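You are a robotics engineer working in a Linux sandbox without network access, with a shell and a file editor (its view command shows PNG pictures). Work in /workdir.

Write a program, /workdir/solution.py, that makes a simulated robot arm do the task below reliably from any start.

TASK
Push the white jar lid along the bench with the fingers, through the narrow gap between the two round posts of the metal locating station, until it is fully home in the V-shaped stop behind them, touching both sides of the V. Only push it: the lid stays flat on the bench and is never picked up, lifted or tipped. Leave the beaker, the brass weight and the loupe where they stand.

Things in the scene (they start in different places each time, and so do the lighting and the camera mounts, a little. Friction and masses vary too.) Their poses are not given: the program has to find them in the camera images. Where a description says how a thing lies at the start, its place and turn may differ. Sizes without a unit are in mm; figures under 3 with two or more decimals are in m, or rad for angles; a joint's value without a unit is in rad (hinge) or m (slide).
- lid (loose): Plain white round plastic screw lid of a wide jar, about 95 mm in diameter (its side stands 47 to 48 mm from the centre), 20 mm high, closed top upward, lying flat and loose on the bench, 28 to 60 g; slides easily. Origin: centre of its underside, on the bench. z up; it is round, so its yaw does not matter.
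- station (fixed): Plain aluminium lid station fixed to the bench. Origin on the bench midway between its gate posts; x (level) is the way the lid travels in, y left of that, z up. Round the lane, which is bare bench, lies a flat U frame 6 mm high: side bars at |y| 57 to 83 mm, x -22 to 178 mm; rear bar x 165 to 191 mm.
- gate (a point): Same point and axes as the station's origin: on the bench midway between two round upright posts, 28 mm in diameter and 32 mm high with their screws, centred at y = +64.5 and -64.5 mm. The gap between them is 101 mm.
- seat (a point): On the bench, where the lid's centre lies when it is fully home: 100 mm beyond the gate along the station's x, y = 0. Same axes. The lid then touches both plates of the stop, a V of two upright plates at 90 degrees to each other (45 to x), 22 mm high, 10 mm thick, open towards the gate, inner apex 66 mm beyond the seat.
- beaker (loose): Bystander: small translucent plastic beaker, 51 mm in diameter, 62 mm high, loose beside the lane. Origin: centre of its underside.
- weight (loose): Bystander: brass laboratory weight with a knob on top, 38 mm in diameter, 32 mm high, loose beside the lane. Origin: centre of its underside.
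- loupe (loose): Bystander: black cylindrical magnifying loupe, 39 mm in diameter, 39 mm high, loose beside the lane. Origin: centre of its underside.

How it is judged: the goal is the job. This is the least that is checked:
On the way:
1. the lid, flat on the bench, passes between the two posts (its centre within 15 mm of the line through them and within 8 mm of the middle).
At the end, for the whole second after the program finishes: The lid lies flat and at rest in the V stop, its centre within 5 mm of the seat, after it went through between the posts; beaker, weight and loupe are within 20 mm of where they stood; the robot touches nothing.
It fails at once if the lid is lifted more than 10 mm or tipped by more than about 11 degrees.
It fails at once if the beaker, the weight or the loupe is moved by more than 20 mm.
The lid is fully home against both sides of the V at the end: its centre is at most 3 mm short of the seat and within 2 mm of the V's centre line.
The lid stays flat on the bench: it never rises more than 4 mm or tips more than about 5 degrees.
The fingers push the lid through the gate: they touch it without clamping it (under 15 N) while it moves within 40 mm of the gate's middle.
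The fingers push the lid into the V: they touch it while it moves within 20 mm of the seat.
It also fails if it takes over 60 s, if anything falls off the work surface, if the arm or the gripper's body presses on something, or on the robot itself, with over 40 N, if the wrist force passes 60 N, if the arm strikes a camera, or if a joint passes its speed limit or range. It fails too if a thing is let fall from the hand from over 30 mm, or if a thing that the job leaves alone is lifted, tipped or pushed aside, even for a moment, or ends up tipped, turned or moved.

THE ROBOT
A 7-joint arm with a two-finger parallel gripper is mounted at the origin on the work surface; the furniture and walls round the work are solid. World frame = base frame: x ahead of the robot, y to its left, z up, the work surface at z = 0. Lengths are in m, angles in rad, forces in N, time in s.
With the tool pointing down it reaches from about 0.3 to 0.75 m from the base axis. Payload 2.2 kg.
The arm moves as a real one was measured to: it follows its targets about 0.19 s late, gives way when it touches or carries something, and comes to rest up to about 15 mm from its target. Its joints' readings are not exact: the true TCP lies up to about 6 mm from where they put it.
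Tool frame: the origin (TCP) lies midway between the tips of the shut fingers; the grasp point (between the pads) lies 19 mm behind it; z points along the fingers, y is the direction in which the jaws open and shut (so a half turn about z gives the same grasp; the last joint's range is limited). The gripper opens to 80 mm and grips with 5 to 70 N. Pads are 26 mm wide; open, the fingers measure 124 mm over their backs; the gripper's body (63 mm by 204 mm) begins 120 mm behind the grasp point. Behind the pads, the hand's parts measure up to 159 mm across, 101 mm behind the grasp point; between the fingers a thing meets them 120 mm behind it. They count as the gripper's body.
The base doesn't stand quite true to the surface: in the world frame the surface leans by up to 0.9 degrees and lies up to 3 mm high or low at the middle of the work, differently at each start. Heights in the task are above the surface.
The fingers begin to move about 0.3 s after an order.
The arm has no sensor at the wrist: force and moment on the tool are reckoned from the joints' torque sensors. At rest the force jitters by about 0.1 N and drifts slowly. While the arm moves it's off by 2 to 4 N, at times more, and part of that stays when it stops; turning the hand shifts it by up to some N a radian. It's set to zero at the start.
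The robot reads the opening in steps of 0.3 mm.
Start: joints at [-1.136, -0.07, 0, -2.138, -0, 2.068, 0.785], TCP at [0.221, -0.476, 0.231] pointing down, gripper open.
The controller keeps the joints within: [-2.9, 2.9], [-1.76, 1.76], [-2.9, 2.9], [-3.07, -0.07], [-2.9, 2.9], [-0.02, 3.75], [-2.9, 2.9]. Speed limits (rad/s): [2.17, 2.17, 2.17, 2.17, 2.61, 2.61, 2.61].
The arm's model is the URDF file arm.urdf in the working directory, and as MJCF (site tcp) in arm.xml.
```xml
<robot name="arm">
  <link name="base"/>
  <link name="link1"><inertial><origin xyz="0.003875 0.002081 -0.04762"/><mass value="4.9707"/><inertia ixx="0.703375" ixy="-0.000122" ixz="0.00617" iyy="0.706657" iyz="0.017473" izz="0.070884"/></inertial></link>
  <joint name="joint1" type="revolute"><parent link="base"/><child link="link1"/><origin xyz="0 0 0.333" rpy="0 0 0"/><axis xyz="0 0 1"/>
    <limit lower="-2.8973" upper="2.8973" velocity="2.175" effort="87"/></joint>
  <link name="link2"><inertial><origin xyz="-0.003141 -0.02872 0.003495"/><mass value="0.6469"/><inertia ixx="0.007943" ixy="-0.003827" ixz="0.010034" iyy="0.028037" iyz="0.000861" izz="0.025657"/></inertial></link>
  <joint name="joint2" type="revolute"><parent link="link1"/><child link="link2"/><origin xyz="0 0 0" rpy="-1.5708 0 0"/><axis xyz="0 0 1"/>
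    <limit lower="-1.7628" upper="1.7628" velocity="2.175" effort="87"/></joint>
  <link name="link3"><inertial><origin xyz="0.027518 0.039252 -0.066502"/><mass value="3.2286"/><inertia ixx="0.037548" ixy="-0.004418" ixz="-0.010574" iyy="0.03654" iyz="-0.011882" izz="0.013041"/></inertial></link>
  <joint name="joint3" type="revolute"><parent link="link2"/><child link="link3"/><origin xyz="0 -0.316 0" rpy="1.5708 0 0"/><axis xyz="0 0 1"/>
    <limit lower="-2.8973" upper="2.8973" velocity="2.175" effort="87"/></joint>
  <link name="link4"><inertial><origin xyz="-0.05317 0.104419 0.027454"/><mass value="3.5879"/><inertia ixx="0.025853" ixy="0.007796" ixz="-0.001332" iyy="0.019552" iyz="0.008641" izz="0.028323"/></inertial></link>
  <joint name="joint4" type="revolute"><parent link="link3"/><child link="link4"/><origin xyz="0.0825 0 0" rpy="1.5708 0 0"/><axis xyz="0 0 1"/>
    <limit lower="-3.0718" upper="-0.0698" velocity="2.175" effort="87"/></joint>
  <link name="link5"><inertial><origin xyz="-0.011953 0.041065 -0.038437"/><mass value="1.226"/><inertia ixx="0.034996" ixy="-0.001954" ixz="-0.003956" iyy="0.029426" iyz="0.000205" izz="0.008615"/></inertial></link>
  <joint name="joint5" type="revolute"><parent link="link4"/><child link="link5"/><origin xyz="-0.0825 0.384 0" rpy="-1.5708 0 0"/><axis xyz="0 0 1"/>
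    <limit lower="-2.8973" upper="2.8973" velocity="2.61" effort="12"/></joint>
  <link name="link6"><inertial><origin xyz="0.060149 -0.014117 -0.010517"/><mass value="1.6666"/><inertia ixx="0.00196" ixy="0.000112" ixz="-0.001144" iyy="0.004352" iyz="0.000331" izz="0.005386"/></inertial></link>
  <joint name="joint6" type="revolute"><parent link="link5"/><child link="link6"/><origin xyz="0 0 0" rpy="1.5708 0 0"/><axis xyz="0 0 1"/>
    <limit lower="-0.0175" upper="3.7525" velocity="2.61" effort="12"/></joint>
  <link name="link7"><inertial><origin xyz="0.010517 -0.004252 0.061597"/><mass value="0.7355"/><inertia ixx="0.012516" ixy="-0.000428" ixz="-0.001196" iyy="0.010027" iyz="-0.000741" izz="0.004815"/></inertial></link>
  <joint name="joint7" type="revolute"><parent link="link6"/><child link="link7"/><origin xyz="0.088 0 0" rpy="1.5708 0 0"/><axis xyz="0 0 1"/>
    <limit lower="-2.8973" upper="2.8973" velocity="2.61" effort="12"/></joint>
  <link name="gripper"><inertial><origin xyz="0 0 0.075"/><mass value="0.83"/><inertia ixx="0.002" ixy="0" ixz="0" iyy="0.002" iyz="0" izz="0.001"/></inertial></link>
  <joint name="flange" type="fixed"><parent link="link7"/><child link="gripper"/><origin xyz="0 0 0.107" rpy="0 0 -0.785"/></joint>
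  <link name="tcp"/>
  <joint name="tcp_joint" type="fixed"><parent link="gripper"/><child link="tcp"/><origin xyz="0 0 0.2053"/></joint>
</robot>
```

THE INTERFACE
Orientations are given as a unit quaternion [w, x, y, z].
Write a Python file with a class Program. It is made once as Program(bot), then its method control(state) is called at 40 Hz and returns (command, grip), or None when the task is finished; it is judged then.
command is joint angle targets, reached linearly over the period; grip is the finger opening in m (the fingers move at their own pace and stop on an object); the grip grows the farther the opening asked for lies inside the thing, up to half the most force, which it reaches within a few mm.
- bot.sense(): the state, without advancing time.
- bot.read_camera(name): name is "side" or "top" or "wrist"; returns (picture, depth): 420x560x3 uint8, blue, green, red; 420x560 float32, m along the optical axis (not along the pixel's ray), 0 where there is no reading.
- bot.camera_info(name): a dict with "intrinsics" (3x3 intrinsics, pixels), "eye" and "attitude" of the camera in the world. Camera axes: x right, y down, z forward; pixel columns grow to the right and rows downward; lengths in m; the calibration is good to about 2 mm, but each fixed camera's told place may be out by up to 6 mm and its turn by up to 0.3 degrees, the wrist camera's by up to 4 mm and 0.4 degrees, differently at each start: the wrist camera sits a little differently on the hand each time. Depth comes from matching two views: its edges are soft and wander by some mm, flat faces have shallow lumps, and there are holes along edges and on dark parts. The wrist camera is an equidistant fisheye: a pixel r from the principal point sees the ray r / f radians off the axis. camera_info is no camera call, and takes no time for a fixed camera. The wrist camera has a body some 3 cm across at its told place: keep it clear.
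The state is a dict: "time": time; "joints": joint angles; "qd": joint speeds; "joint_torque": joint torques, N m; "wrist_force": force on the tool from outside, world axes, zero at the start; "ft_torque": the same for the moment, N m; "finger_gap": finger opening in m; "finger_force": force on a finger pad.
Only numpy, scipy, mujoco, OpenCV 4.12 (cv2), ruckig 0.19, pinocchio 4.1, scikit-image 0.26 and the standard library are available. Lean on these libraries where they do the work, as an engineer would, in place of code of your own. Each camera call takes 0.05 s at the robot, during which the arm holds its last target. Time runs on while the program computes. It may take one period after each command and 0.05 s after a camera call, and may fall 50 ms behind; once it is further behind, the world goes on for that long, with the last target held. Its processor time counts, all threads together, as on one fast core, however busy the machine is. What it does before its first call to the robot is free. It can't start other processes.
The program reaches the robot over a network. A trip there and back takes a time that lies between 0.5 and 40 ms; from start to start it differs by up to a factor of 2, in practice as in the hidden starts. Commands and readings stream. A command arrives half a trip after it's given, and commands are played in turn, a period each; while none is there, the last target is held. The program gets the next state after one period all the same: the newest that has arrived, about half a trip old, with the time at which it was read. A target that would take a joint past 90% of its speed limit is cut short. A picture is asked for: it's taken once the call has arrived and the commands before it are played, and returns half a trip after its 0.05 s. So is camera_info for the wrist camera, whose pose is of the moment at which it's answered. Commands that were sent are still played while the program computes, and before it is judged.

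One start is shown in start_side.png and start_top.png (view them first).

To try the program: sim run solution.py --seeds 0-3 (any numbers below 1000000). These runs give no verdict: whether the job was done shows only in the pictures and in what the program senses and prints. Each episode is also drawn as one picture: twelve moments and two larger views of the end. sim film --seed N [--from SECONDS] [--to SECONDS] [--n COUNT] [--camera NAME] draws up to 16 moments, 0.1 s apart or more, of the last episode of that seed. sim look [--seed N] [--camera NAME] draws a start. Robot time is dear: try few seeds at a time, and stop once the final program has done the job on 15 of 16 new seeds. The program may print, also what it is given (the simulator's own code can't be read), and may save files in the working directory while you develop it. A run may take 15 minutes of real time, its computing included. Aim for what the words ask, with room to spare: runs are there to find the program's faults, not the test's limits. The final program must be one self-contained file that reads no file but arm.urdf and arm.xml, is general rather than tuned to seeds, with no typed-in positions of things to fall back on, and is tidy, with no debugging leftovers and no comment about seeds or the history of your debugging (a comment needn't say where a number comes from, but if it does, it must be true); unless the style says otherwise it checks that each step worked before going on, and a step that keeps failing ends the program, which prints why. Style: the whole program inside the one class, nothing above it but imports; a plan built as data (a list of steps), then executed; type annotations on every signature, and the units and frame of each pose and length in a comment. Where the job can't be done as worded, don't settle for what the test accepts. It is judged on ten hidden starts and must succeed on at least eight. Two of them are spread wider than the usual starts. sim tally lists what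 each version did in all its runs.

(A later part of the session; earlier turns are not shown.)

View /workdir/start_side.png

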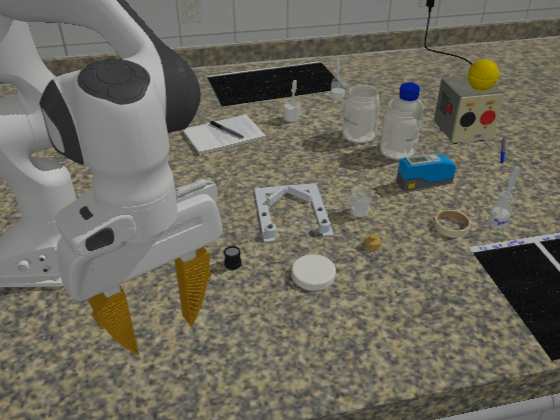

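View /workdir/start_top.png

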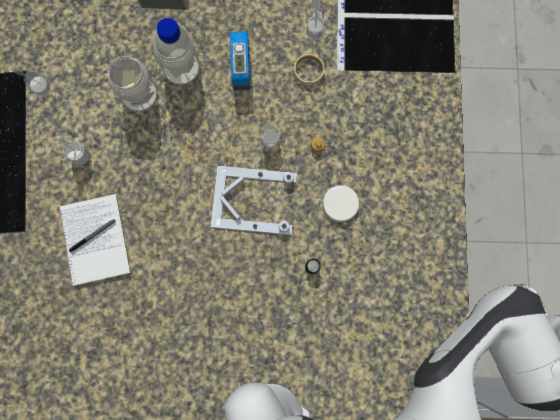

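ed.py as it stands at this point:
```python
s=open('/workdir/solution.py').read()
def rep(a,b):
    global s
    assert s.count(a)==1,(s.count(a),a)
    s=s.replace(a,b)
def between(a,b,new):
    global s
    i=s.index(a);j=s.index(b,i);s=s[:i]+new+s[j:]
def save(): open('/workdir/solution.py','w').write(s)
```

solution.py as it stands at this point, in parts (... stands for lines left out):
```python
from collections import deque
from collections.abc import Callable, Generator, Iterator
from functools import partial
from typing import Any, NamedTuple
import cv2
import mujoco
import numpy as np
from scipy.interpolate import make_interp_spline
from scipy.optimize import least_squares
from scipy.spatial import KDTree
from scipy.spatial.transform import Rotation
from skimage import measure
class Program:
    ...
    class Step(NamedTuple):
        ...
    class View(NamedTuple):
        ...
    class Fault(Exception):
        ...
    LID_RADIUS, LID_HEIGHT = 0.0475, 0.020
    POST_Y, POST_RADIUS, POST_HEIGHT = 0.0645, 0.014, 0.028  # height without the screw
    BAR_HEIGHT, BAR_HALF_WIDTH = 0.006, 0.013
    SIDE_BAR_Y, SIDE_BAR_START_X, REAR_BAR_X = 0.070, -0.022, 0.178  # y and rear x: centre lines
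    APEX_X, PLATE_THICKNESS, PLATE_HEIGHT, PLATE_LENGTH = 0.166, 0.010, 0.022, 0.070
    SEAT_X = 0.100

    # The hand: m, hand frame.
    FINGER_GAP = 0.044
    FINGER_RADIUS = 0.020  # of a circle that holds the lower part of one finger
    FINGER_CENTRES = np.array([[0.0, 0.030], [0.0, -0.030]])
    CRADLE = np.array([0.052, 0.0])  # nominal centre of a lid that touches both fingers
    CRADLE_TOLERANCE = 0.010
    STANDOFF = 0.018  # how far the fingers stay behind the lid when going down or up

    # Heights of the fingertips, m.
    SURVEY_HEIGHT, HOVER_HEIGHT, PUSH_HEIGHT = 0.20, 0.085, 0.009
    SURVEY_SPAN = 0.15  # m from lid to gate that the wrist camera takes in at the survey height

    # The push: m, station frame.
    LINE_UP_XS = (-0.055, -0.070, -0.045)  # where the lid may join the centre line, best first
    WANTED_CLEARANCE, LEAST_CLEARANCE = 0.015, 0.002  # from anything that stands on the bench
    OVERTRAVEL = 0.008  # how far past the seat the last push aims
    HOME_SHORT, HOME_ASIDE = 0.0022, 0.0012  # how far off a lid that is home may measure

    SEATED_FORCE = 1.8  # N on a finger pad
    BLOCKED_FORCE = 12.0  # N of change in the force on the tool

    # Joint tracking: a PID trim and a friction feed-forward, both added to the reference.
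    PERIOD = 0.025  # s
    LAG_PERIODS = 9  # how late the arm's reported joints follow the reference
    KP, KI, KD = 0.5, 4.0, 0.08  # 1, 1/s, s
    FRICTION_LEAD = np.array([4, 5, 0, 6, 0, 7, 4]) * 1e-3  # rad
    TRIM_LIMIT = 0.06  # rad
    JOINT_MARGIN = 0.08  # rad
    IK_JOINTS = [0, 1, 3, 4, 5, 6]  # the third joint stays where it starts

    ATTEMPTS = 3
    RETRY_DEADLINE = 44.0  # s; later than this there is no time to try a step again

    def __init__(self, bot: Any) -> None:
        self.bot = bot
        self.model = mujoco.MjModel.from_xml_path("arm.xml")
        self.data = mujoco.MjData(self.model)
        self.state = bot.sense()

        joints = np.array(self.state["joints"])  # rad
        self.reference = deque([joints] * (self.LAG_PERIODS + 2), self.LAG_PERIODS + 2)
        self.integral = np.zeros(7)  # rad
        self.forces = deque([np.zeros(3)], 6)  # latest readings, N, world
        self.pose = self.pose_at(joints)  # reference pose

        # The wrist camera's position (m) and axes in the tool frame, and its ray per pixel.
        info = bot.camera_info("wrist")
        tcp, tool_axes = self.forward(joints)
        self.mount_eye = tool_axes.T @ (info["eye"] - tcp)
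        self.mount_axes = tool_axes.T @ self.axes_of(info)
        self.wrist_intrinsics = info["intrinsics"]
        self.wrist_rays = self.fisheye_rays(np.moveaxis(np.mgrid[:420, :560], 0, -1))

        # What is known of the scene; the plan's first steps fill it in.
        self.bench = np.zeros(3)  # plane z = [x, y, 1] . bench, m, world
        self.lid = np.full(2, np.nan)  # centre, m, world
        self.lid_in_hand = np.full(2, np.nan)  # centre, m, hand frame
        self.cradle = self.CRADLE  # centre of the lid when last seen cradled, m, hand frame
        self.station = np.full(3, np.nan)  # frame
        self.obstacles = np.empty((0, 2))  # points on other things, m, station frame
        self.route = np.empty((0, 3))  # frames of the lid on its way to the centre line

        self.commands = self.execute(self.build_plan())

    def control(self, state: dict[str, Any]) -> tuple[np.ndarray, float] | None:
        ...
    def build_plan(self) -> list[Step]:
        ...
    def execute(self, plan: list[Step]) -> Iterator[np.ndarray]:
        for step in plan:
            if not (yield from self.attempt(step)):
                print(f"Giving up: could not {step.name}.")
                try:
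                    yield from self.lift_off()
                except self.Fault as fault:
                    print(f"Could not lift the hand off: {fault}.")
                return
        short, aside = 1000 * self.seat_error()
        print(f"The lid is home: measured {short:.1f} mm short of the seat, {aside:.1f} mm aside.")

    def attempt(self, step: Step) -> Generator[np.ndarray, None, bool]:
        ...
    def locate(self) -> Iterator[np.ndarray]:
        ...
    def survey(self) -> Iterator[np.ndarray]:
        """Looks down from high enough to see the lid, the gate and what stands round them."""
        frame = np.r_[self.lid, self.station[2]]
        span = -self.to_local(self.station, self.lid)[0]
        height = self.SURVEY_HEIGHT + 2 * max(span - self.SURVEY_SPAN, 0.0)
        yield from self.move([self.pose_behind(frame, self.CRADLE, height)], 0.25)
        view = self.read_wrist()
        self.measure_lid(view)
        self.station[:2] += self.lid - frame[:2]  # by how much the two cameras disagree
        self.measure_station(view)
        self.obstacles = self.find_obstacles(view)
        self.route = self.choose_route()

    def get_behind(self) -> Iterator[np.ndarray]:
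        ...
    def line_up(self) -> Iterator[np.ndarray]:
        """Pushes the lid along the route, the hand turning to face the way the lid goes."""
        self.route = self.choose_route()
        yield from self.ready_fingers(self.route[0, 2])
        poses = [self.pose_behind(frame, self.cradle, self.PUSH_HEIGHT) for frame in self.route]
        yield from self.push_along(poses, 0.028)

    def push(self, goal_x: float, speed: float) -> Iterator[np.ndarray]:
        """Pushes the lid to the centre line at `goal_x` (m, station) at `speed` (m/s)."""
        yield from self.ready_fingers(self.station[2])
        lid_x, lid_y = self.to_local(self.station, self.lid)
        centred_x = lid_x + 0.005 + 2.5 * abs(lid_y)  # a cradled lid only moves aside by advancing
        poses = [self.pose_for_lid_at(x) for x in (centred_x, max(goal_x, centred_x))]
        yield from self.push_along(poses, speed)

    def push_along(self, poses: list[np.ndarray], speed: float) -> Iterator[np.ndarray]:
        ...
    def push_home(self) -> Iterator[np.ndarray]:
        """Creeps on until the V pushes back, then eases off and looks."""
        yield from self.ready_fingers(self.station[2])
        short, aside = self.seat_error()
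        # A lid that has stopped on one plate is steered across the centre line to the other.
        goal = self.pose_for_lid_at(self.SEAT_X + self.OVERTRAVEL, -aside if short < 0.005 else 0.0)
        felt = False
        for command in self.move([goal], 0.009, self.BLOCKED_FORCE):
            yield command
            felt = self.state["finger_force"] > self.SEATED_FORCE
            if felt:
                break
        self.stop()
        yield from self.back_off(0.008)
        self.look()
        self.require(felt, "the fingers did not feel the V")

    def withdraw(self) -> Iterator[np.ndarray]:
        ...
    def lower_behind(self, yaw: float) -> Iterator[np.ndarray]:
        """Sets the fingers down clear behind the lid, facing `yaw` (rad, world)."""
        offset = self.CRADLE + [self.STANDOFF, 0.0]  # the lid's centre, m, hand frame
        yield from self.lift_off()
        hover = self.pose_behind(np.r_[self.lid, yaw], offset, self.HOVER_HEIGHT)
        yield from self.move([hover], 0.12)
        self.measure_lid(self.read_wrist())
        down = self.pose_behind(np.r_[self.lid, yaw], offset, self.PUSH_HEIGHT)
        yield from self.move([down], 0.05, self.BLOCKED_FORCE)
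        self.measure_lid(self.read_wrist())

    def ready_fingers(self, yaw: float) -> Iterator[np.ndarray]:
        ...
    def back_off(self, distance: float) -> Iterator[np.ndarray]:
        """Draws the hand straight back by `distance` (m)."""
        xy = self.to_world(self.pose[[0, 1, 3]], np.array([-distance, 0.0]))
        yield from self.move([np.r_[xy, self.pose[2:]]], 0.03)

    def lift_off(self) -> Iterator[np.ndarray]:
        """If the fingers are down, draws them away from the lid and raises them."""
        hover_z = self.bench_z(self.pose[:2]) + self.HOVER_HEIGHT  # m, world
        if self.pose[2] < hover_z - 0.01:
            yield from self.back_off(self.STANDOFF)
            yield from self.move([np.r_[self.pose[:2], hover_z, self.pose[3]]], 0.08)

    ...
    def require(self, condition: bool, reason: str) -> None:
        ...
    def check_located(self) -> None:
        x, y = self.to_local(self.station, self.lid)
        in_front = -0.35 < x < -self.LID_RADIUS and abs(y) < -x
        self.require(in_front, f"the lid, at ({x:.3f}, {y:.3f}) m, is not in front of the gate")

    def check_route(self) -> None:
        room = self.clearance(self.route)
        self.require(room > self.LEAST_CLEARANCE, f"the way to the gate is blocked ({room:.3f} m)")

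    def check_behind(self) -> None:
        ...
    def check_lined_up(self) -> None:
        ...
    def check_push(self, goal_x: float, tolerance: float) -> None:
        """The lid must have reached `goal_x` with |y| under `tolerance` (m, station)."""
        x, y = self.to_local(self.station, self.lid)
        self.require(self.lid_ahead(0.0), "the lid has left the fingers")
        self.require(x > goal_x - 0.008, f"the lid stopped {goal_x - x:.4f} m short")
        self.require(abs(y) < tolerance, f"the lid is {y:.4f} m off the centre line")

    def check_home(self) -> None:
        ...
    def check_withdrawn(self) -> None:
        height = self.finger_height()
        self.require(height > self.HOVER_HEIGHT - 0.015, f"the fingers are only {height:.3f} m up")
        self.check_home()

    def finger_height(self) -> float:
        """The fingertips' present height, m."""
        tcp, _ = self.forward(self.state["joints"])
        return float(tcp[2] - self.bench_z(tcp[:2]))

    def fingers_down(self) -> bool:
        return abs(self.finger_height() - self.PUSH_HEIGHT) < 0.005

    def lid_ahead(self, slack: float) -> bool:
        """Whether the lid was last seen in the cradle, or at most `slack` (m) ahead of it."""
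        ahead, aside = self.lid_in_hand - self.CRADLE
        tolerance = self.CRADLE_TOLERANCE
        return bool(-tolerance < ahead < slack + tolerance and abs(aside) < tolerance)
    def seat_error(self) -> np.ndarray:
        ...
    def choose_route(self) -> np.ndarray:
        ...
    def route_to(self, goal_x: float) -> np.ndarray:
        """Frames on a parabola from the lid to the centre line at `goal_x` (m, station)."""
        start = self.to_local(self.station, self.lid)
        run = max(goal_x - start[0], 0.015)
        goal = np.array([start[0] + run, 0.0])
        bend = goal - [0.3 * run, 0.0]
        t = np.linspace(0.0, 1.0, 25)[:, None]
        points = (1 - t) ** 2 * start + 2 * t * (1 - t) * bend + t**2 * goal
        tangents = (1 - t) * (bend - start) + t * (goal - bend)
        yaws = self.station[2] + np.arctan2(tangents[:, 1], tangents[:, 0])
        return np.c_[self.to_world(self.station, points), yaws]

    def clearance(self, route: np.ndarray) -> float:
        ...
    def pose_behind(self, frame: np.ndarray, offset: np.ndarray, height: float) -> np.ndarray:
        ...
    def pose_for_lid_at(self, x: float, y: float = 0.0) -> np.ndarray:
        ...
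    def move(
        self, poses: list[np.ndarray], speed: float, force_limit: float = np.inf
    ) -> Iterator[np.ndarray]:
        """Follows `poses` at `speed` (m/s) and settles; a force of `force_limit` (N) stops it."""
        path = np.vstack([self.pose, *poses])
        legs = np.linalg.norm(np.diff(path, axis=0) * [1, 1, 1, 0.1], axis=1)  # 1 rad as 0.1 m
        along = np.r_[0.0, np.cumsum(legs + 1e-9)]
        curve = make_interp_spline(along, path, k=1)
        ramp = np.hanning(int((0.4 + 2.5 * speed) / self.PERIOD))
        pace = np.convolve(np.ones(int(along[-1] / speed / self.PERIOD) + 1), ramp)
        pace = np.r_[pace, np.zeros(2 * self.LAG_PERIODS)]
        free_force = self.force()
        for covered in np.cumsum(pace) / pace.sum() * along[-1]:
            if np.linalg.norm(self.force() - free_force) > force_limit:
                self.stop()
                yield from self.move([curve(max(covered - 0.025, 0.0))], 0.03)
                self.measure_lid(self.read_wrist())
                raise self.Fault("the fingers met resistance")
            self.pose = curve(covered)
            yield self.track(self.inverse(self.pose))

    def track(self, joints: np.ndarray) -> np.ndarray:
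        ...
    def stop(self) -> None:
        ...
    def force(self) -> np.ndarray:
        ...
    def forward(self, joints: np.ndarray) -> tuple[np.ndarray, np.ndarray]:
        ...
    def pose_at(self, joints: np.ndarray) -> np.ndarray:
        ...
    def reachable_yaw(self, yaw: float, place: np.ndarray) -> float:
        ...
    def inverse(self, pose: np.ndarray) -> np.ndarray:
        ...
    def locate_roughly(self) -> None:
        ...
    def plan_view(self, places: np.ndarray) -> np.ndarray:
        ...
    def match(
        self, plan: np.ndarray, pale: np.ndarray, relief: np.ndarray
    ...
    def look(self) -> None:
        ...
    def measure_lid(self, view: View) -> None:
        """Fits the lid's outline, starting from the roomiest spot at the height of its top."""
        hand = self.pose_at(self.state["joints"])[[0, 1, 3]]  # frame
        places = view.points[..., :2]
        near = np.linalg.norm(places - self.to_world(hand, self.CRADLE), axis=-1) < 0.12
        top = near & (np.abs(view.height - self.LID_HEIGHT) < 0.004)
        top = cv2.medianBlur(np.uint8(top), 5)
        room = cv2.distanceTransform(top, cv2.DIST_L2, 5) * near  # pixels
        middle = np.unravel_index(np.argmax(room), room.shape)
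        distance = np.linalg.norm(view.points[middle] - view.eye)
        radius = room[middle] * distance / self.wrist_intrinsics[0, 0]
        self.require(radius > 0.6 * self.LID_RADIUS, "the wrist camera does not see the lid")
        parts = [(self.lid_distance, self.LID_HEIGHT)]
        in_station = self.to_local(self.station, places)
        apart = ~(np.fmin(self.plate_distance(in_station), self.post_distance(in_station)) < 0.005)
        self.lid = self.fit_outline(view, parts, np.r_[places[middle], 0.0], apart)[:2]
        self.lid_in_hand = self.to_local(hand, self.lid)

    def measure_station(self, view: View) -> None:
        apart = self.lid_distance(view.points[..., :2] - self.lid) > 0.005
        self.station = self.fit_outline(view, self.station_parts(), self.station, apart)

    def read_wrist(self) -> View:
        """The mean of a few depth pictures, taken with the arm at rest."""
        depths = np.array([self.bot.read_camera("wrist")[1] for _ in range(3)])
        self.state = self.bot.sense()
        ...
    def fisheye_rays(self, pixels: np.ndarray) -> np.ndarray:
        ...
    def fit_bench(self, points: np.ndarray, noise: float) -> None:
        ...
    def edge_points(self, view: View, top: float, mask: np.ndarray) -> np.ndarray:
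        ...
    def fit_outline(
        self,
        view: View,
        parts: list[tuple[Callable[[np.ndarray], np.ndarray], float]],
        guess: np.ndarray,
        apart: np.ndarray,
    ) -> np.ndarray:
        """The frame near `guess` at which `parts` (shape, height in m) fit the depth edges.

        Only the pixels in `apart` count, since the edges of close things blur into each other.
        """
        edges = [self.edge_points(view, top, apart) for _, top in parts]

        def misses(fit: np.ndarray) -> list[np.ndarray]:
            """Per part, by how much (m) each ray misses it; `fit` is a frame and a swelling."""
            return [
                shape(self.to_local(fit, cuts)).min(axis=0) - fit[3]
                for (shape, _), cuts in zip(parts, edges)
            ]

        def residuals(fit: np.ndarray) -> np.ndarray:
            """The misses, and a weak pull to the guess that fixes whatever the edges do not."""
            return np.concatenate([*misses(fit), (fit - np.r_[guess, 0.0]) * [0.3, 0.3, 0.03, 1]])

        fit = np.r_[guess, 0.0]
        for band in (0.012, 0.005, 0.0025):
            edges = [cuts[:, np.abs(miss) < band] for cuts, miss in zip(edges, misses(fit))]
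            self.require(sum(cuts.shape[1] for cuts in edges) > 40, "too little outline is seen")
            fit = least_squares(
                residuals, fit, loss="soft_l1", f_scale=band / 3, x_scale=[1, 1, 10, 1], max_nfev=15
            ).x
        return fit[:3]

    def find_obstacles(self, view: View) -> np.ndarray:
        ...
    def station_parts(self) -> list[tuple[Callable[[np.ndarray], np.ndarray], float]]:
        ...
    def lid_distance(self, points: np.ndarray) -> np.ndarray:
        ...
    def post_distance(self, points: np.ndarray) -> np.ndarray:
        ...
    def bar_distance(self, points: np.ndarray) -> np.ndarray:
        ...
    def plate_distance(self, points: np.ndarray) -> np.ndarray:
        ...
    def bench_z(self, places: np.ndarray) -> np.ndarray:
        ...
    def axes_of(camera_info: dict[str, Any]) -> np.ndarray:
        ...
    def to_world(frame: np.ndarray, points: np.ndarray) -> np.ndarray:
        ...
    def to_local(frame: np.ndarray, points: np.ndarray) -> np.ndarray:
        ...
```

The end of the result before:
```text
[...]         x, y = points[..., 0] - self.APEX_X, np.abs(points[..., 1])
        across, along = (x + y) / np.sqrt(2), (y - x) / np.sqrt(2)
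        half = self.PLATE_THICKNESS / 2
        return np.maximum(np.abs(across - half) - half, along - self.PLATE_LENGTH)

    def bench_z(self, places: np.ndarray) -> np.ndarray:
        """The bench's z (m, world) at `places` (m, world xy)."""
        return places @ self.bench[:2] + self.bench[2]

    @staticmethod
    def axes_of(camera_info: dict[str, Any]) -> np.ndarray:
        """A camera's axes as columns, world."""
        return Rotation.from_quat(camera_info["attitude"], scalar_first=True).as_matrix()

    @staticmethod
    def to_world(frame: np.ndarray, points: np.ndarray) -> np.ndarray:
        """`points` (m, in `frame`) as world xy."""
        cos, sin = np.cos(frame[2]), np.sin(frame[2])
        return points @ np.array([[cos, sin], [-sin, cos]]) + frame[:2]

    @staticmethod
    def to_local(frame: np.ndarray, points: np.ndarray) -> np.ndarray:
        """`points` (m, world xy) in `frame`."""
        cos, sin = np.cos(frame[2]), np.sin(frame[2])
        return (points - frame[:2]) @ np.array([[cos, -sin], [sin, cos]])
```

```bash
cd /workdir; python - <<'E'
from ed import *
rep("""    SEATED_FORCE = 1.8""","""    # Speeds of the TCP, m/s.
    TRAVEL_SPEED, HOVER_SPEED, RAISE_SPEED, LOWER_SPEED = 0.25, 0.12, 0.08, 0.05
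    LINE_UP_SPEED, SEAT_SPEED, RETREAT_SPEED = 0.028, 0.009, 0.03

    SEATED_FORCE = 1.8""")
rep("""going down or up
""","""going down or up
    EASE_OFF = 0.008  # how far they draw back from the seated lid before it is checked
    RETREAT = 0.025  # how far they go back along their path after meeting resistance
""")
rep("""    OVERTRAVEL =""","""    GOAL_TOLERANCE = 0.008  # how far short of its goal a push may leave the lid
    OVERTRAVEL =""")
rep("x > goal_x - 0.008, f\"the lid stopped {goal_x - x:.4f} m short\")","goal_x - x < self.GOAL_TOLERANCE, f\"the lid stopped {goal_x - x:.4f} m short\")")
rep("the third joint stays where it starts","the third joint is held still")
rep("self.pose_at(joints)  # reference pose","self.pose_at(joints)  # reference pose, m and rad, world")
rep("np.full(3, np.nan)  # frame","np.full(3, np.nan)  # frame, m and rad, world")
rep("# frames of the lid on its way to the centre line","# the lid's frames up to the centre line, m and rad, world")
rep("""1000 * self.seat_error()
""","""1000 * self.seat_error()  # mm, station frame
""")
rep("""        frame = np.r_[self.lid, self.station[2]]
        span = -self.to_local(self.station, self.lid)[0]
        height = self.SURVEY_HEIGHT + 2 * max(span - self.SURVEY_SPAN, 0.0)
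        yield from self.move([self.pose_behind(frame, self.CRADLE, height)], 0.25)
""","""        frame = np.r_[self.lid, self.station[2]]  # m and rad, world
        span = -self.to_local(self.station, self.lid)[0]  # m along the station's x
        height = self.SURVEY_HEIGHT + 2 * max(span - self.SURVEY_SPAN, 0.0)  # m
        yield from self.move([self.pose_behind(frame, self.CRADLE, height)], self.TRAVEL_SPEED)
""")
rep("poses, 0.028)","poses, self.LINE_UP_SPEED)")
rep("""        lid_x, lid_y = self.to_local(self.station, self.lid)
        centred_x = lid_x + 0.005 + 2.5 * abs(lid_y)  # a cradled lid only moves aside by advancing
""","""        lid_x, lid_y = self.to_local(self.station, self.lid)  # m, station
        # A cradled lid only moves aside by advancing; it is centred by this x (m, station).
        centred_x = lid_x + 0.005 + 2.5 * abs(lid_y)
""")
rep("""        goal = self.pose_for_lid_at(self.SEAT_X + self.OVERTRAVEL, -aside if short < 0.005 else 0.0)
""","""        goal_y = -aside if short < 0.005 else 0.0  # m, station
        goal = self.pose_for_lid_at(self.SEAT_X + self.OVERTRAVEL, goal_y)
""")
rep("[goal], 0.009,","[goal], self.SEAT_SPEED,")
rep("self.back_off(0.008)","self.back_off(self.EASE_OFF)")
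rep("[hover], 0.12","[hover], self.HOVER_SPEED")
rep("[down], 0.05","[down], self.LOWER_SPEED")
rep("""np.array([-distance, 0.0]))
        yield from self.move([np.r_[xy, self.pose[2:]]], 0.03)""","""np.array([-distance, 0.0]))  # m, world
        yield from self.move([np.r_[xy, self.pose[2:]]], self.RETREAT_SPEED)""")
rep("self.pose[3]]], 0.08)","self.pose[3]]], self.RAISE_SPEED)")
rep("covered - 0.025, 0.0))], 0.03)","covered - self.RETREAT, 0.0))], self.RETREAT_SPEED)")
rep("""        x, y = self.to_local(self.station, self.lid)
        in_front""","""        x, y = self.to_local(self.station, self.lid)  # m, station
        in_front""")
rep("room = self.clearance(self.route)\n","room = self.clearance(self.route)  # m\n")
rep("height = self.finger_height()\n","height = self.finger_height()  # m\n")
rep("""    def fingers_down(self) -> bool:
""","""    def fingers_down(self) -> bool:
        \"\"\"Whether the fingertips are within 0.005 m of the pushing height.\"\"\"
""")
rep("""        start = self.to_local(self.station, self.lid)
        run = max(goal_x - start[0], 0.015)
""","""        start = self.to_local(self.station, self.lid)  # m, station, as are the points below
        run = max(goal_x - start[0], 0.015)
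""")
rep("""        ramp = np.hanning(""","""        # A steady pace with smooth ends, then a rest while the arm catches up.
        ramp = np.hanning(""")
rep("""[[0, 1, 3]]  # frame
        places = view.points[..., :2]
""","""[[0, 1, 3]]  # frame, m and rad, world
        places = view.points[..., :2]  # m, world
""")
rep("""        distance = np.linalg.norm(view.points[middle] - view.eye)
        radius = room[middle] * distance / self.wrist_intrinsics[0, 0]
""","""        distance = np.linalg.norm(view.points[middle] - view.eye)  # m
        radius = room[middle] * distance / self.wrist_intrinsics[0, 0]  # m
""")
rep("""    def measure_station(self, view: View) -> None:
""","""    def measure_station(self, view: View) -> None:
        \"\"\"Fits the station's outline, leaving out what lies within 0.005 m of the lid.\"\"\"
""")
rep("for band in (0.012, 0.005, 0.0025):","for band in (0.012, 0.005, 0.0025):  # m; edges farther than this belong to other things")
save()
E
awk 'length>100' solution.py; sed -n 320,440p solution.py; sim run solution.py --seeds 1000-1003
```

```text
        self.check_home()

    def finger_height(self) -> float:
        """The fingertips' present height, m."""
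        tcp, _ = self.forward(self.state["joints"])
        return float(tcp[2] - self.bench_z(tcp[:2]))

    def fingers_down(self) -> bool:
        """Whether the fingertips are within 0.005 m of the pushing height."""
        return abs(self.finger_height() - self.PUSH_HEIGHT) < 0.005

    def lid_ahead(self, slack: float) -> bool:
        """Whether the lid was last seen in the cradle, or at most `slack` (m) ahead of it."""
        ahead, aside = self.lid_in_hand - self.CRADLE
        tolerance = self.CRADLE_TOLERANCE
        return bool(-tolerance < ahead < slack + tolerance and abs(aside) < tolerance)

    def seat_error(self) -> np.ndarray:
        """How far the lid is short of the seat and left of the centre line, m, station frame."""
        x, y = self.to_local(self.station, self.lid)
        return np.array([self.SEAT_X - x, y])

    # ---------------------------------------------------------------- routes

    def choose_route(self) -> np.ndarray:
        """The first route with the wanted clearance, or else the roomiest."""
        routes = [self.route_to(x) for x in self.LINE_UP_XS]
        room = [min(self.clearance(route), self.WANTED_CLEARANCE) for route in routes]
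        return routes[int(np.argmax(room))]

    def route_to(self, goal_x: float) -> np.ndarray:
        """Frames on a parabola from the lid to the centre line at `goal_x` (m, station)."""
        start = self.to_local(self.station, self.lid)  # m, station, as are the points below
        run = max(goal_x - start[0], 0.015)
        goal = np.array([start[0] + run, 0.0])
        bend = goal - [0.3 * run, 0.0]
        t = np.linspace(0.0, 1.0, 25)[:, None]
        points = (1 - t) ** 2 * start + 2 * t * (1 - t) * bend + t**2 * goal
        tangents = (1 - t) * (bend - start) + t * (goal - bend)
        yaws = self.station[2] + np.arctan2(tangents[:, 1], tangents[:, 0])
        return np.c_[self.to_world(self.station, points), yaws]

    def clearance(self, route: np.ndarray) -> float:
        """The least room (m) between the obstacles and the lid or a finger along a route."""
        if len(self.obstacles) == 0:
            return np.inf
        tree = KDTree(self.to_world(self.station, self.obstacles))
        fingers = self.FINGER_CENTRES - self.CRADLE  # m, in a frame of the route
        swept = [self.to_world(frame, fingers) for frame in route]
        swept.append(self.to_world(route[0], fingers - [self.STANDOFF, 0.0]))
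        lid_room = tree.query(route[:, :2])[0].min() - self.LID_RADIUS
        finger_room = tree.query(np.vstack(swept))[0].min() - self.FINGER_RADIUS
        return float(min(lid_room, finger_room))

    def pose_behind(self, frame: np.ndarray, offset: np.ndarray, height: float) -> np.ndarray:
        """The pose, `height` (m) up, that has the origin of `frame` at `offset` (m, hand)."""
        xy = self.to_world(frame, -offset)
        return np.r_[xy, self.bench_z(xy) + height, frame[2]]

    def pose_for_lid_at(self, x: float, y: float = 0.0) -> np.ndarray:
        """The pushing pose that brings the cradled lid to (x, y), m, station frame."""
        frame = np.r_[self.to_world(self.station, np.array([x, y])), self.station[2]]
        return self.pose_behind(frame, self.cradle, self.PUSH_HEIGHT)

    # ---------------------------------------------------------------- motion

    def move(
        self, poses: list[np.ndarray], speed: float, force_limit: float = np.inf
    ) -> Iterator[np.ndarray]:
        """Follows `poses` at `speed` (m/s) and settles; a force of `force_limit` (N) stops it."""
        path = np.vstack([self.pose, *poses])
        legs = np.linalg.norm(np.diff(path, axis=0) * [1, 1, 1, 0.1], axis=1)  # 1 rad as 0.1 m
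        along = np.r_[0.0, np.cumsum(legs + 1e-9)]
        curve = make_interp_spline(along, path, k=1)
        # A steady pace with smooth ends, then a rest while the arm catches up.
        ramp = np.hanning(int((0.4 + 2.5 * speed) / self.PERIOD))
        pace = np.convolve(np.ones(int(along[-1] / speed / self.PERIOD) + 1), ramp)
        pace = np.r_[pace, np.zeros(2 * self.LAG_PERIODS)]
        free_force = self.force()
        for covered in np.cumsum(pace) / pace.sum() * along[-1]:
            if np.linalg.norm(self.force() - free_force) > force_limit:
                self.stop()
                yield from self.move([curve(max(covered - self.RETREAT, 0.0))], self.RETREAT_SPEED)
                self.measure_lid(self.read_wrist())
                raise self.Fault("the fingers met resistance")
            self.pose = curve(covered)
            yield self.track(self.inverse(self.pose))

    def track(self, joints: np.ndarray) -> np.ndarray:
        """The command that makes the lagging, sticking arm follow `joints` (rad)."""
        self.reference.append(joints)
        error = self.reference[1] - self.state["joints"]
        speed_error = (self.reference[1] - self.reference[0]) / self.PERIOD - self.state["qd"]
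        direction = np.tanh((joints - self.reference[-2]) / self.PERIOD / 0.01)
        limit = self.TRIM_LIMIT
        self.integral = np.clip(self.integral + self.KI * self.PERIOD * error, -limit, limit)
        trim = self.KP * error + self.integral + self.KD * speed_error
        return joints + np.clip(trim, -limit, limit) + self.FRICTION_LEAD * direction

    def stop(self) -> None:
        """Moves the reference to where the arm is and drops the trim that presses it on."""
        joints = np.array(self.state["joints"])
        self.reference.extend([joints] * self.reference.maxlen)
        self.integral = np.zeros(7)
        self.pose = self.pose_at(joints)

    def force(self) -> np.ndarray:
        """The smoothed force on the tool, N, world."""
        return np.mean(self.forces, axis=0)

    def forward(self, joints: np.ndarray) -> tuple[np.ndarray, np.ndarray]:
        """The TCP's position (m) and the tool's axes as columns, world."""
        self.data.qpos[:] = joints
        mujoco.mj_kinematics(self.model, self.data)
        site = self.data.site("tcp")
        return site.xpos.copy(), site.xmat.reshape(3, 3).copy()

    def pose_at(self, joints: np.ndarray) -> np.ndarray:
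        """The pose at `joints` (rad)."""
        tcp, axes = self.forward(joints)
        return np.r_[tcp, self.reachable_yaw(np.arctan2(axes[1, 0], axes[0, 0]), tcp)]
seed 1000: ran (34.73 s, 0.84 s of it while the program computed)
  peaks (forces smoothed over 0.04 s; joint_speed as a share of its limit): {'wrist_N': 4.82, 'joint_speed': 0.37}
  printed:
    The lid is home: measured 0.5 mm short of the seat, 0.6 mm aside.
seed 1001: ran (36.35 s, 0.97 s of it while the program computed)
  peaks (forces smoothed over 0.04 s; joint_speed as a share of its limit): {'wrist_N': 4.87, 'joint_speed': 0.33}
  printed:
    The lid is home: measured -0.4 mm short of the seat, -0.0 mm aside.
seed 1002: ran (34.6 s, 0.91 s of it while the program computed)
  peaks (forces smoothed over 0.04 s; joint_speed as a share of its limit): {'wrist_N': 4.82, 'joint_speed': 0.37}
  printed:
    The lid is home: measured 0.4 mm short of the seat, 0.5 mm aside.
seed 1003: ran (34.93 s, 0.79 s of it while the program computed)
  peaks (forces smoothed over 0.04 s; joint_speed as a share of its limit): {'wrist_N': 4.32, 'joint_speed': 0.33}
  printed:
    The lid is home: measured 0.2 mm short of the seat, 0.3 mm aside.
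seed 1000 drawn, picture: /workdir/pics/film_22_1000.png
seed 1001 drawn, picture: /workdir/pics/film_22_1001.png
seed 1002 drawn, picture: /workdir/pics/film_22_1002.png
seed 1003 drawn, picture: /workdir/pics/film_22_1003.png
4 run
```

View /workdir/pics/film_22_1001.png

```bash
cd /workdir; sim run solution.py --seeds 1004-1009 | grep -v printed:
```

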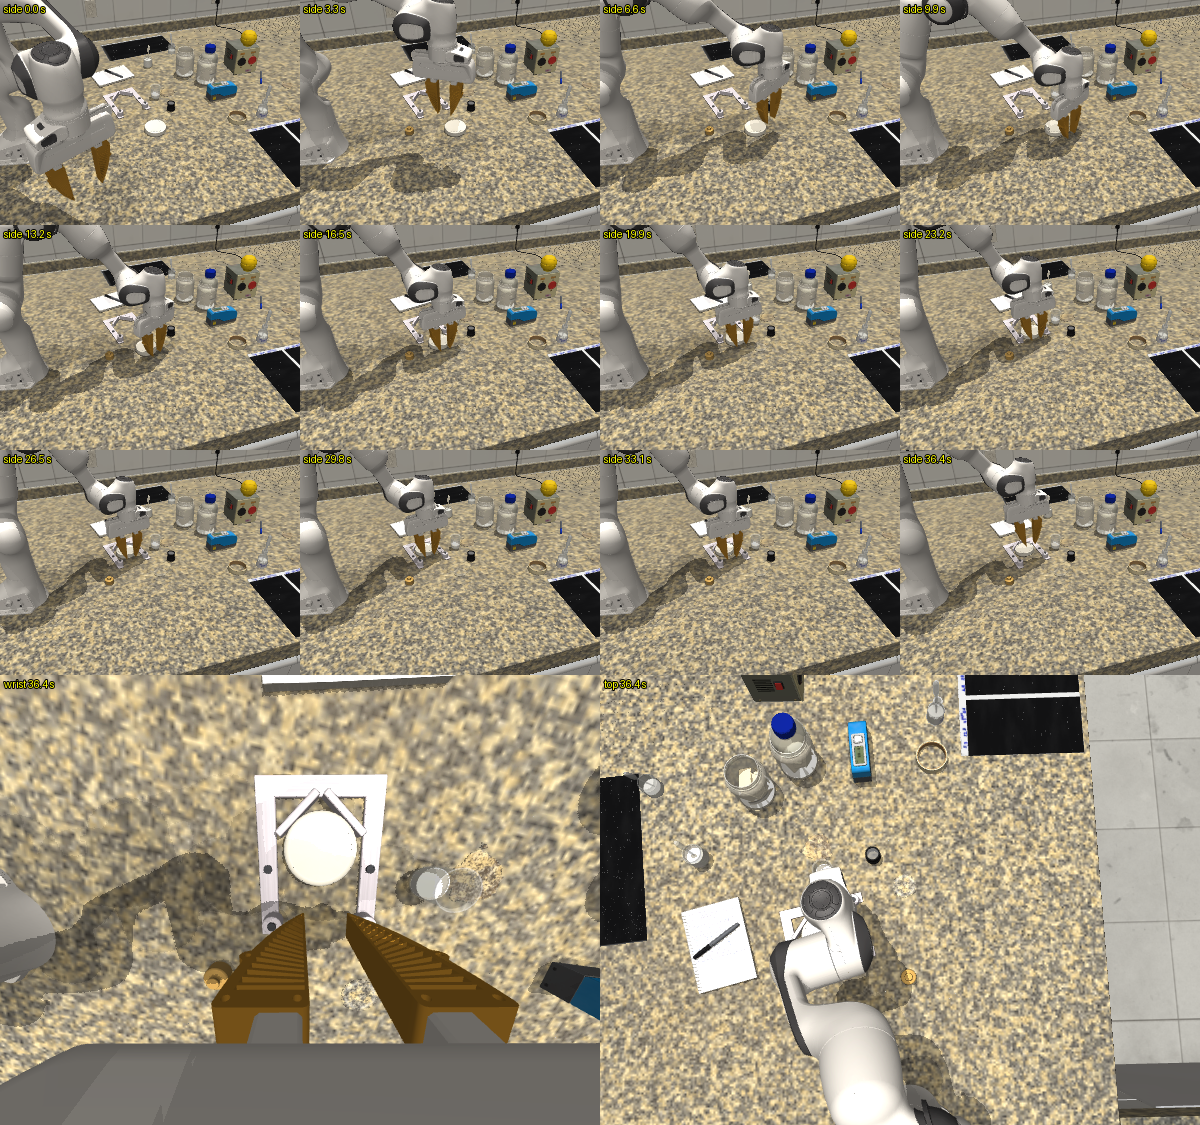

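```text
seed 1004: ran (35.06 s, 0.82 s of it while the program computed)
  peaks (forces smoothed over 0.04 s; joint_speed as a share of its limit): {'wrist_N': 4.93, 'joint_speed': 0.56}
    The lid is home: measured -0.3 mm short of the seat, 0.0 mm aside.
seed 1005: ran (37.03 s, 1.08 s of it while the program computed)
  peaks (forces smoothed over 0.04 s; joint_speed as a share of its limit): {'wrist_N': 4.61, 'joint_speed': 0.37}
    Attempt 1 to push up to the gate failed: the lid is 0.0044 m off the centre line.
    The lid is home: measured 1.5 mm short of the seat, 0.2 mm aside.
seed 1006: ran (33.88 s, 0.81 s of it while the program computed)
  peaks (forces smoothed over 0.04 s; joint_speed as a share of its limit): {'wrist_N': 4.54, 'joint_speed': 0.28}
    The lid is home: measured 1.8 mm short of the seat, 0.3 mm aside.
seed 1007: ran (35.94 s, 1.24 s of it while the program computed)
  peaks (forces smoothed over 0.04 s; joint_speed as a share of its limit): {'wrist_N': 4.4, 'joint_speed': 0.24}
    The lid is home: measured 1.2 mm short of the seat, 0.4 mm aside.
seed 1008: ran (35.26 s, 0.87 s of it while the program computed)
  peaks (forces smoothed over 0.04 s; joint_speed as a share of its limit): {'wrist_N': 4.76, 'joint_speed': 0.36}
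    The lid is home: measured 0.0 mm short of the seat, 0.0 mm aside.
seed 1009: ran (33.83 s, 0.67 s of it while the program computed)
  peaks (forces smoothed over 0.04 s; joint_speed as a share of its limit): {'wrist_N': 4.59, 'joint_speed': 0.33}
    The lid is home: measured 1.6 mm short of the seat, 0.0 mm aside.
seed 1004 drawn, picture: /workdir/pics/film_28_1004.png
seed 1005 drawn, picture: /workdir/pics/film_28_1005.png
seed 1006 drawn, picture: /workdir/pics/film_28_1006.png
seed 1007 drawn, picture: /workdir/pics/film_28_1007.png
seed 1008 drawn, picture: /workdir/pics/film_28_1008.png
seed 1009 drawn, picture: /workdir/pics/film_28_1009.png
6 run
```

```bash
cd /workdir; sim film --seed 1006 --from 26.5 --to 29.5 --n 6 --camera wrist | tee /tmp/o; cp $(grep -o '/workdir/pics/[^ ]*png' /tmp/o | tail -1) pics/m.png; python -c "
import cv2;print(cv2.imread('pics/m.png').shape)"; sim run solution.py --seeds 1010-1015 | grep -v printed:; sim tally
```

View /workdir/pics/m.png

```text
picture: /workdir/pics/part_0_1006.png
(600, 1200, 3)
seed 1010: ran (34.01 s, 0.77 s of it while the program computed)
  peaks (forces smoothed over 0.04 s; joint_speed as a share of its limit): {'wrist_N': 4.72, 'joint_speed': 0.43}
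    The lid is home: measured 1.7 mm short of the seat, 0.4 mm aside.
seed 1011: ran (35.13 s, 0.83 s of it while the program computed)
  peaks (forces smoothed over 0.04 s; joint_speed as a share of its limit): {'wrist_N': 4.42, 'joint_speed': 0.31}
    The lid is home: measured 0.4 mm short of the seat, 0.0 mm aside.
seed 1012: ran (34.89 s, 0.82 s of it while the program computed)
  peaks (forces smoothed over 0.04 s; joint_speed as a share of its limit): {'wrist_N': 4.57, 'joint_speed': 0.29}
    The lid is home: measured 0.5 mm short of the seat, 0.1 mm aside.
seed 1013: ran (35.45 s, 0.93 s of it while the program computed)
  peaks (forces smoothed over 0.04 s; joint_speed as a share of its limit): {'wrist_N': 4.19, 'joint_speed': 0.25}
    The lid is home: measured -0.8 mm short of the seat, 0.2 mm aside.
seed 1014: ran (35.67 s, 1.19 s of it while the program computed)
  peaks (forces smoothed over 0.04 s; joint_speed as a share of its limit): {'wrist_N': 4.87, 'joint_speed': 0.35}
    The lid is home: measured 1.6 mm short of the seat, 0.3 mm aside.
seed 1015: ran (35.88 s, 0.88 s of it while the program computed)
  peaks (forces smoothed over 0.04 s; joint_speed as a share of its limit): {'wrist_N': 4.45, 'joint_speed': 0.31}
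    The lid is home: measured 1.4 mm short of the seat, 0.3 mm aside.
seed 1010 drawn, picture: /workdir/pics/film_34_1010.png
seed 1011 drawn, picture: /workdir/pics/film_34_1011.png
seed 1012 drawn, picture: /workdir/pics/film_34_1012.png
seed 1013 drawn, picture: /workdir/pics/film_34_1013.png
seed 1014 drawn, picture: /workdir/pics/film_34_1014.png
seed 1015 drawn, picture: /workdir/pics/film_34_1015.png
6 run
version 1, cap.py: 2 runs, on seeds 0-1; peak wrist force 0 N, highest fall 0 mm, largest shift of a thing to be left alone 0 mm
version 2, explore.py: 2 runs, on seeds 2-3; peak wrist force 1 N, highest fall 0 mm, largest shift of a thing to be left alone 0 mm
version 3, dev.py: 2 runs, on seeds 0-1; peak wrist force 1 N, highest fall 0 mm, largest shift of a thing to be left alone 0 mm
version 4, dev.py: 2 runs, on seeds 0-1; peak wrist force 3 N, highest fall 0 mm, largest shift of a thing to be left alone 0 mm
version 5, cap.py: 4 runs, on seeds 11,20,23-24; peak wrist force 0 N, highest fall 0 mm, largest shift of a thing to be left alone 0 mm
version 6, dev.py: 4 runs, on seeds 11,20,31,35; peak wrist force 4 N, highest fall 0 mm, largest shift of a thing to be left alone 0 mm
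version 7, inj.py: 2 runs, on seeds 2-3; peak wrist force 4 N, highest fall 0 mm, largest shift of a thing to be left alone 0 mm
version 8, solution.py as it stands: 16 runs, on seeds 1000-1015; peak wrist force 5 N, highest fall 0 mm, largest shift of a thing to be left alone 0 mm
```

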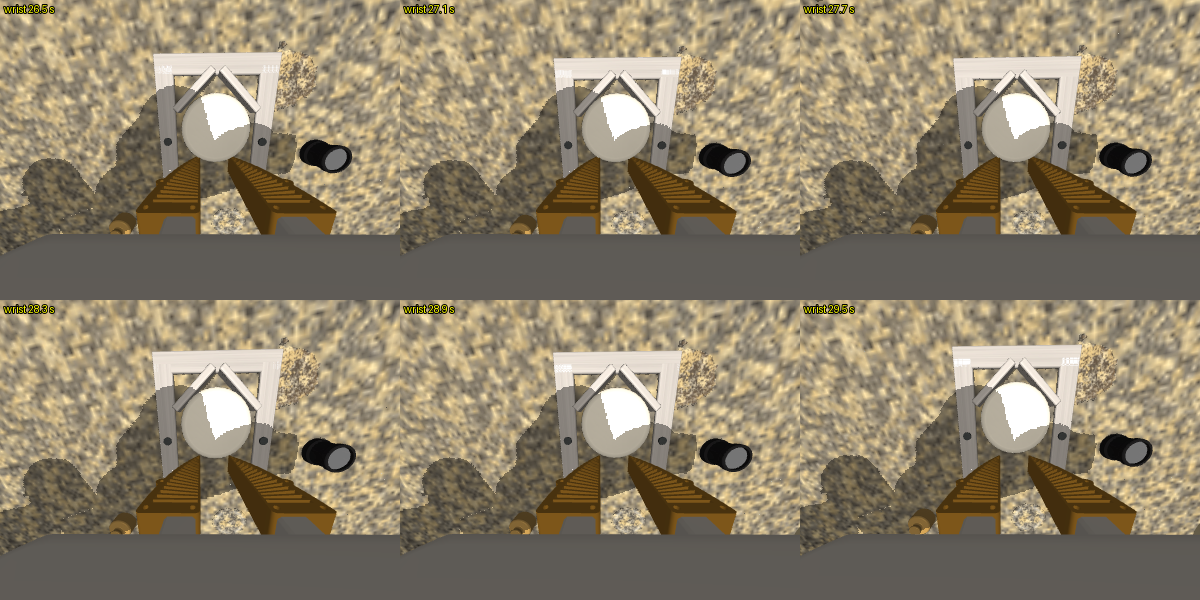

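```bash
cd /workdir; python - <<'E'
import cv2,numpy as np,glob,ast
im=[]
for s in range(1000,1016):
    f=sorted(glob.glob(f'pics/film_*_{s}.png'))[-1]
    c=cv2.resize(cv2.imread(f)[755:935,230:410],None,fx=2.2,fy=2.2,interpolation=cv2.INTER_CUBIC)
    im.append(cv2.putText(c,str(s),(4,20),0,.7,(0,0,255),2))
cv2.imwrite('pics/ends.png',np.vstack([np.hstack(im[k:k+4]) for k in range(0,16,4)]))
t=ast.parse(open('solution.py').read())
print('top level:',{type(n).__name__ for n in t.body})
print('unannotated:',[n.name for n in ast.walk(t) if isinstance(n,ast.FunctionDef) and (n.returns is None or any(a.annotation is None and a.arg!='self' for a in n.args.args))],'lambdas:',sum(isinstance(n,ast.Lambda) for n in ast.walk(t)))
E
grep -niE 'seed|debug|pickle|open\(' solution.py; sim tally | tail -1
```

View /workdir/pics/ends.png

```text
top level: {'ClassDef', 'ImportFrom', 'Import'}
unannotated: [] lambdas: 0
version 8, solution.py as it stands: 16 runs, on seeds 1000-1015; peak wrist force 5 N, highest fall 0 mm, largest shift of a thing to be left alone 0 mm
```

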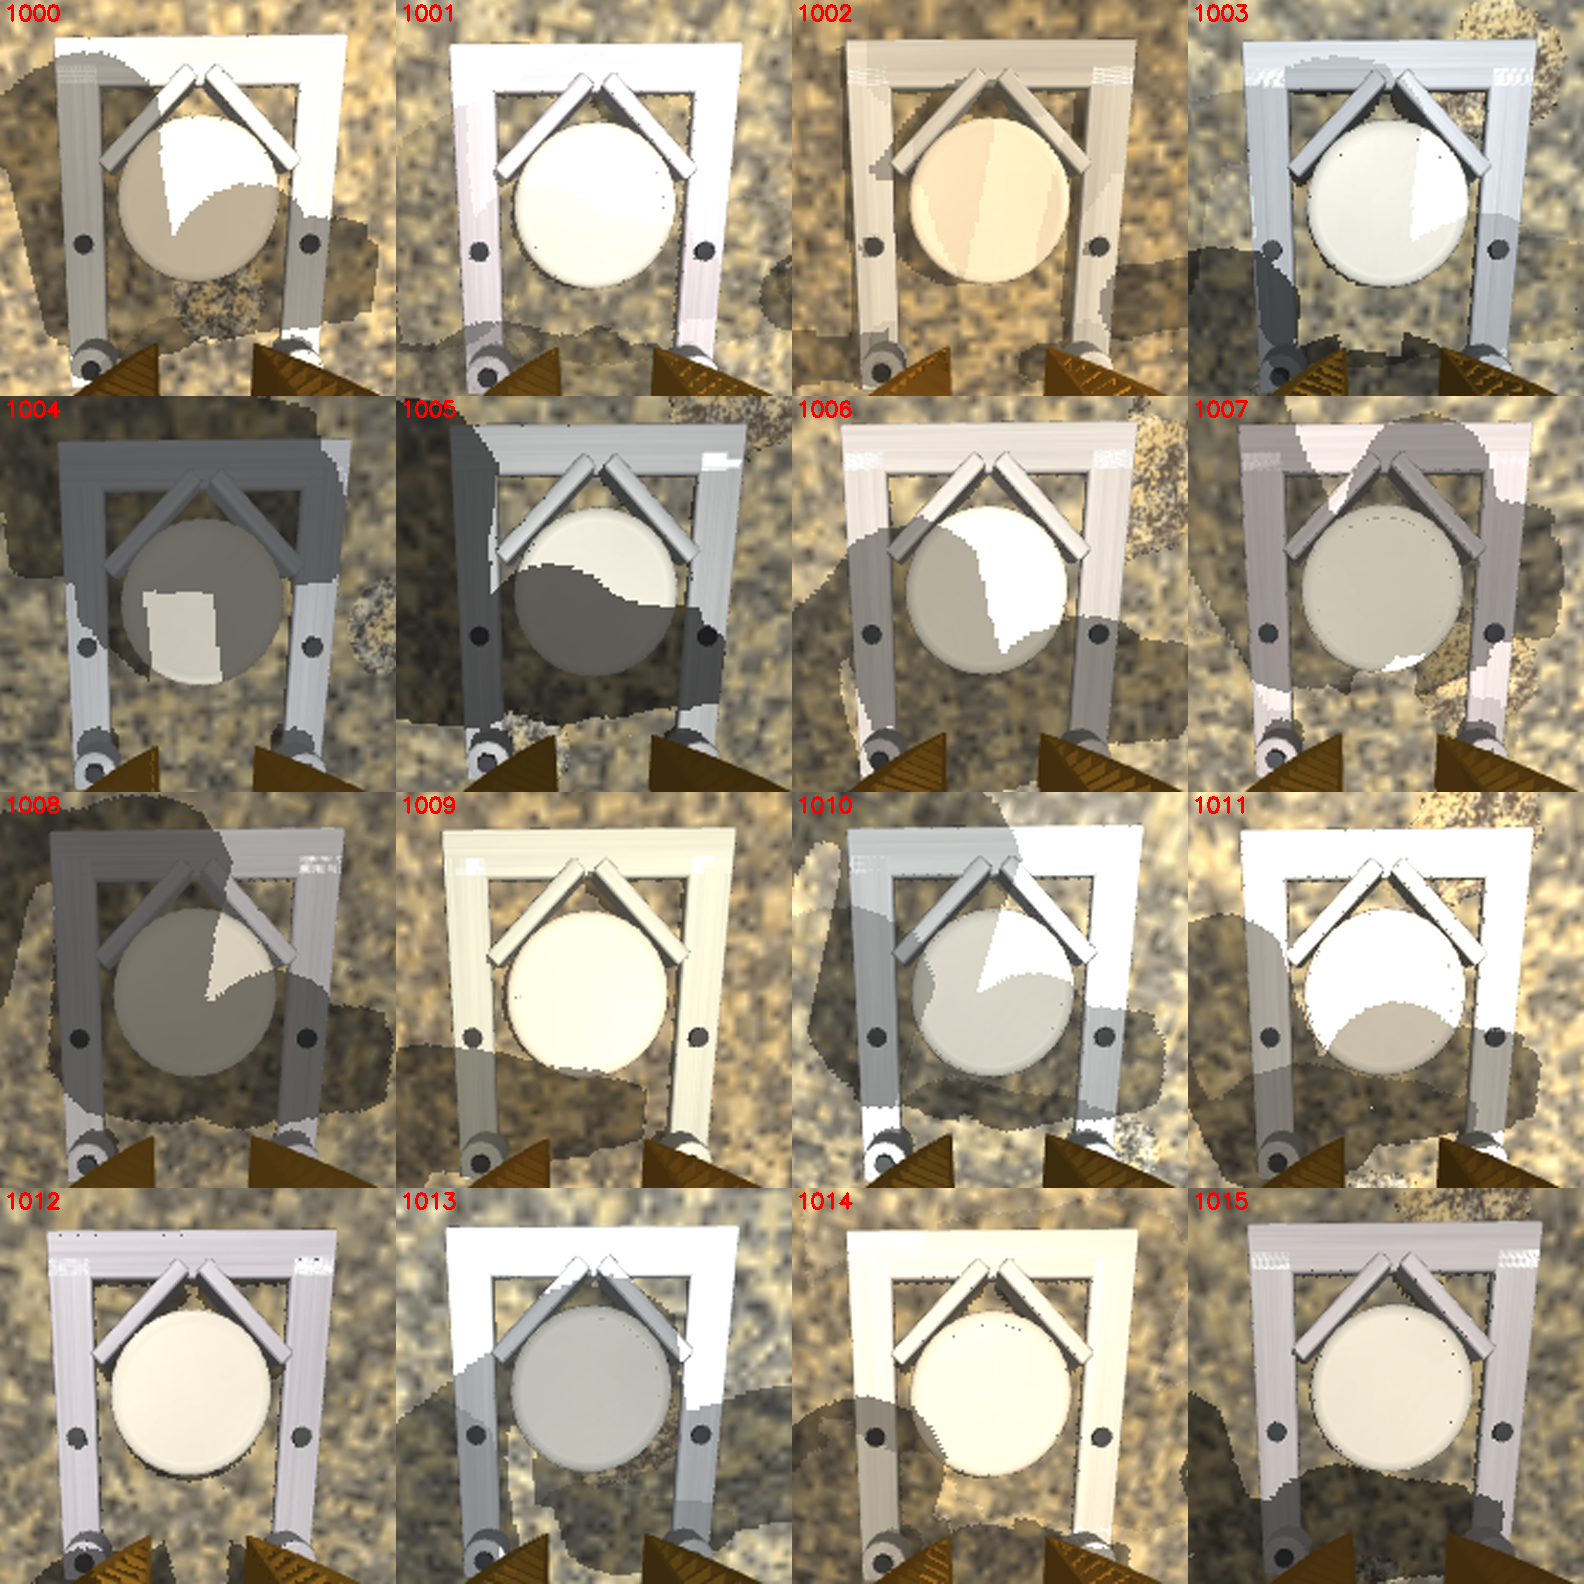

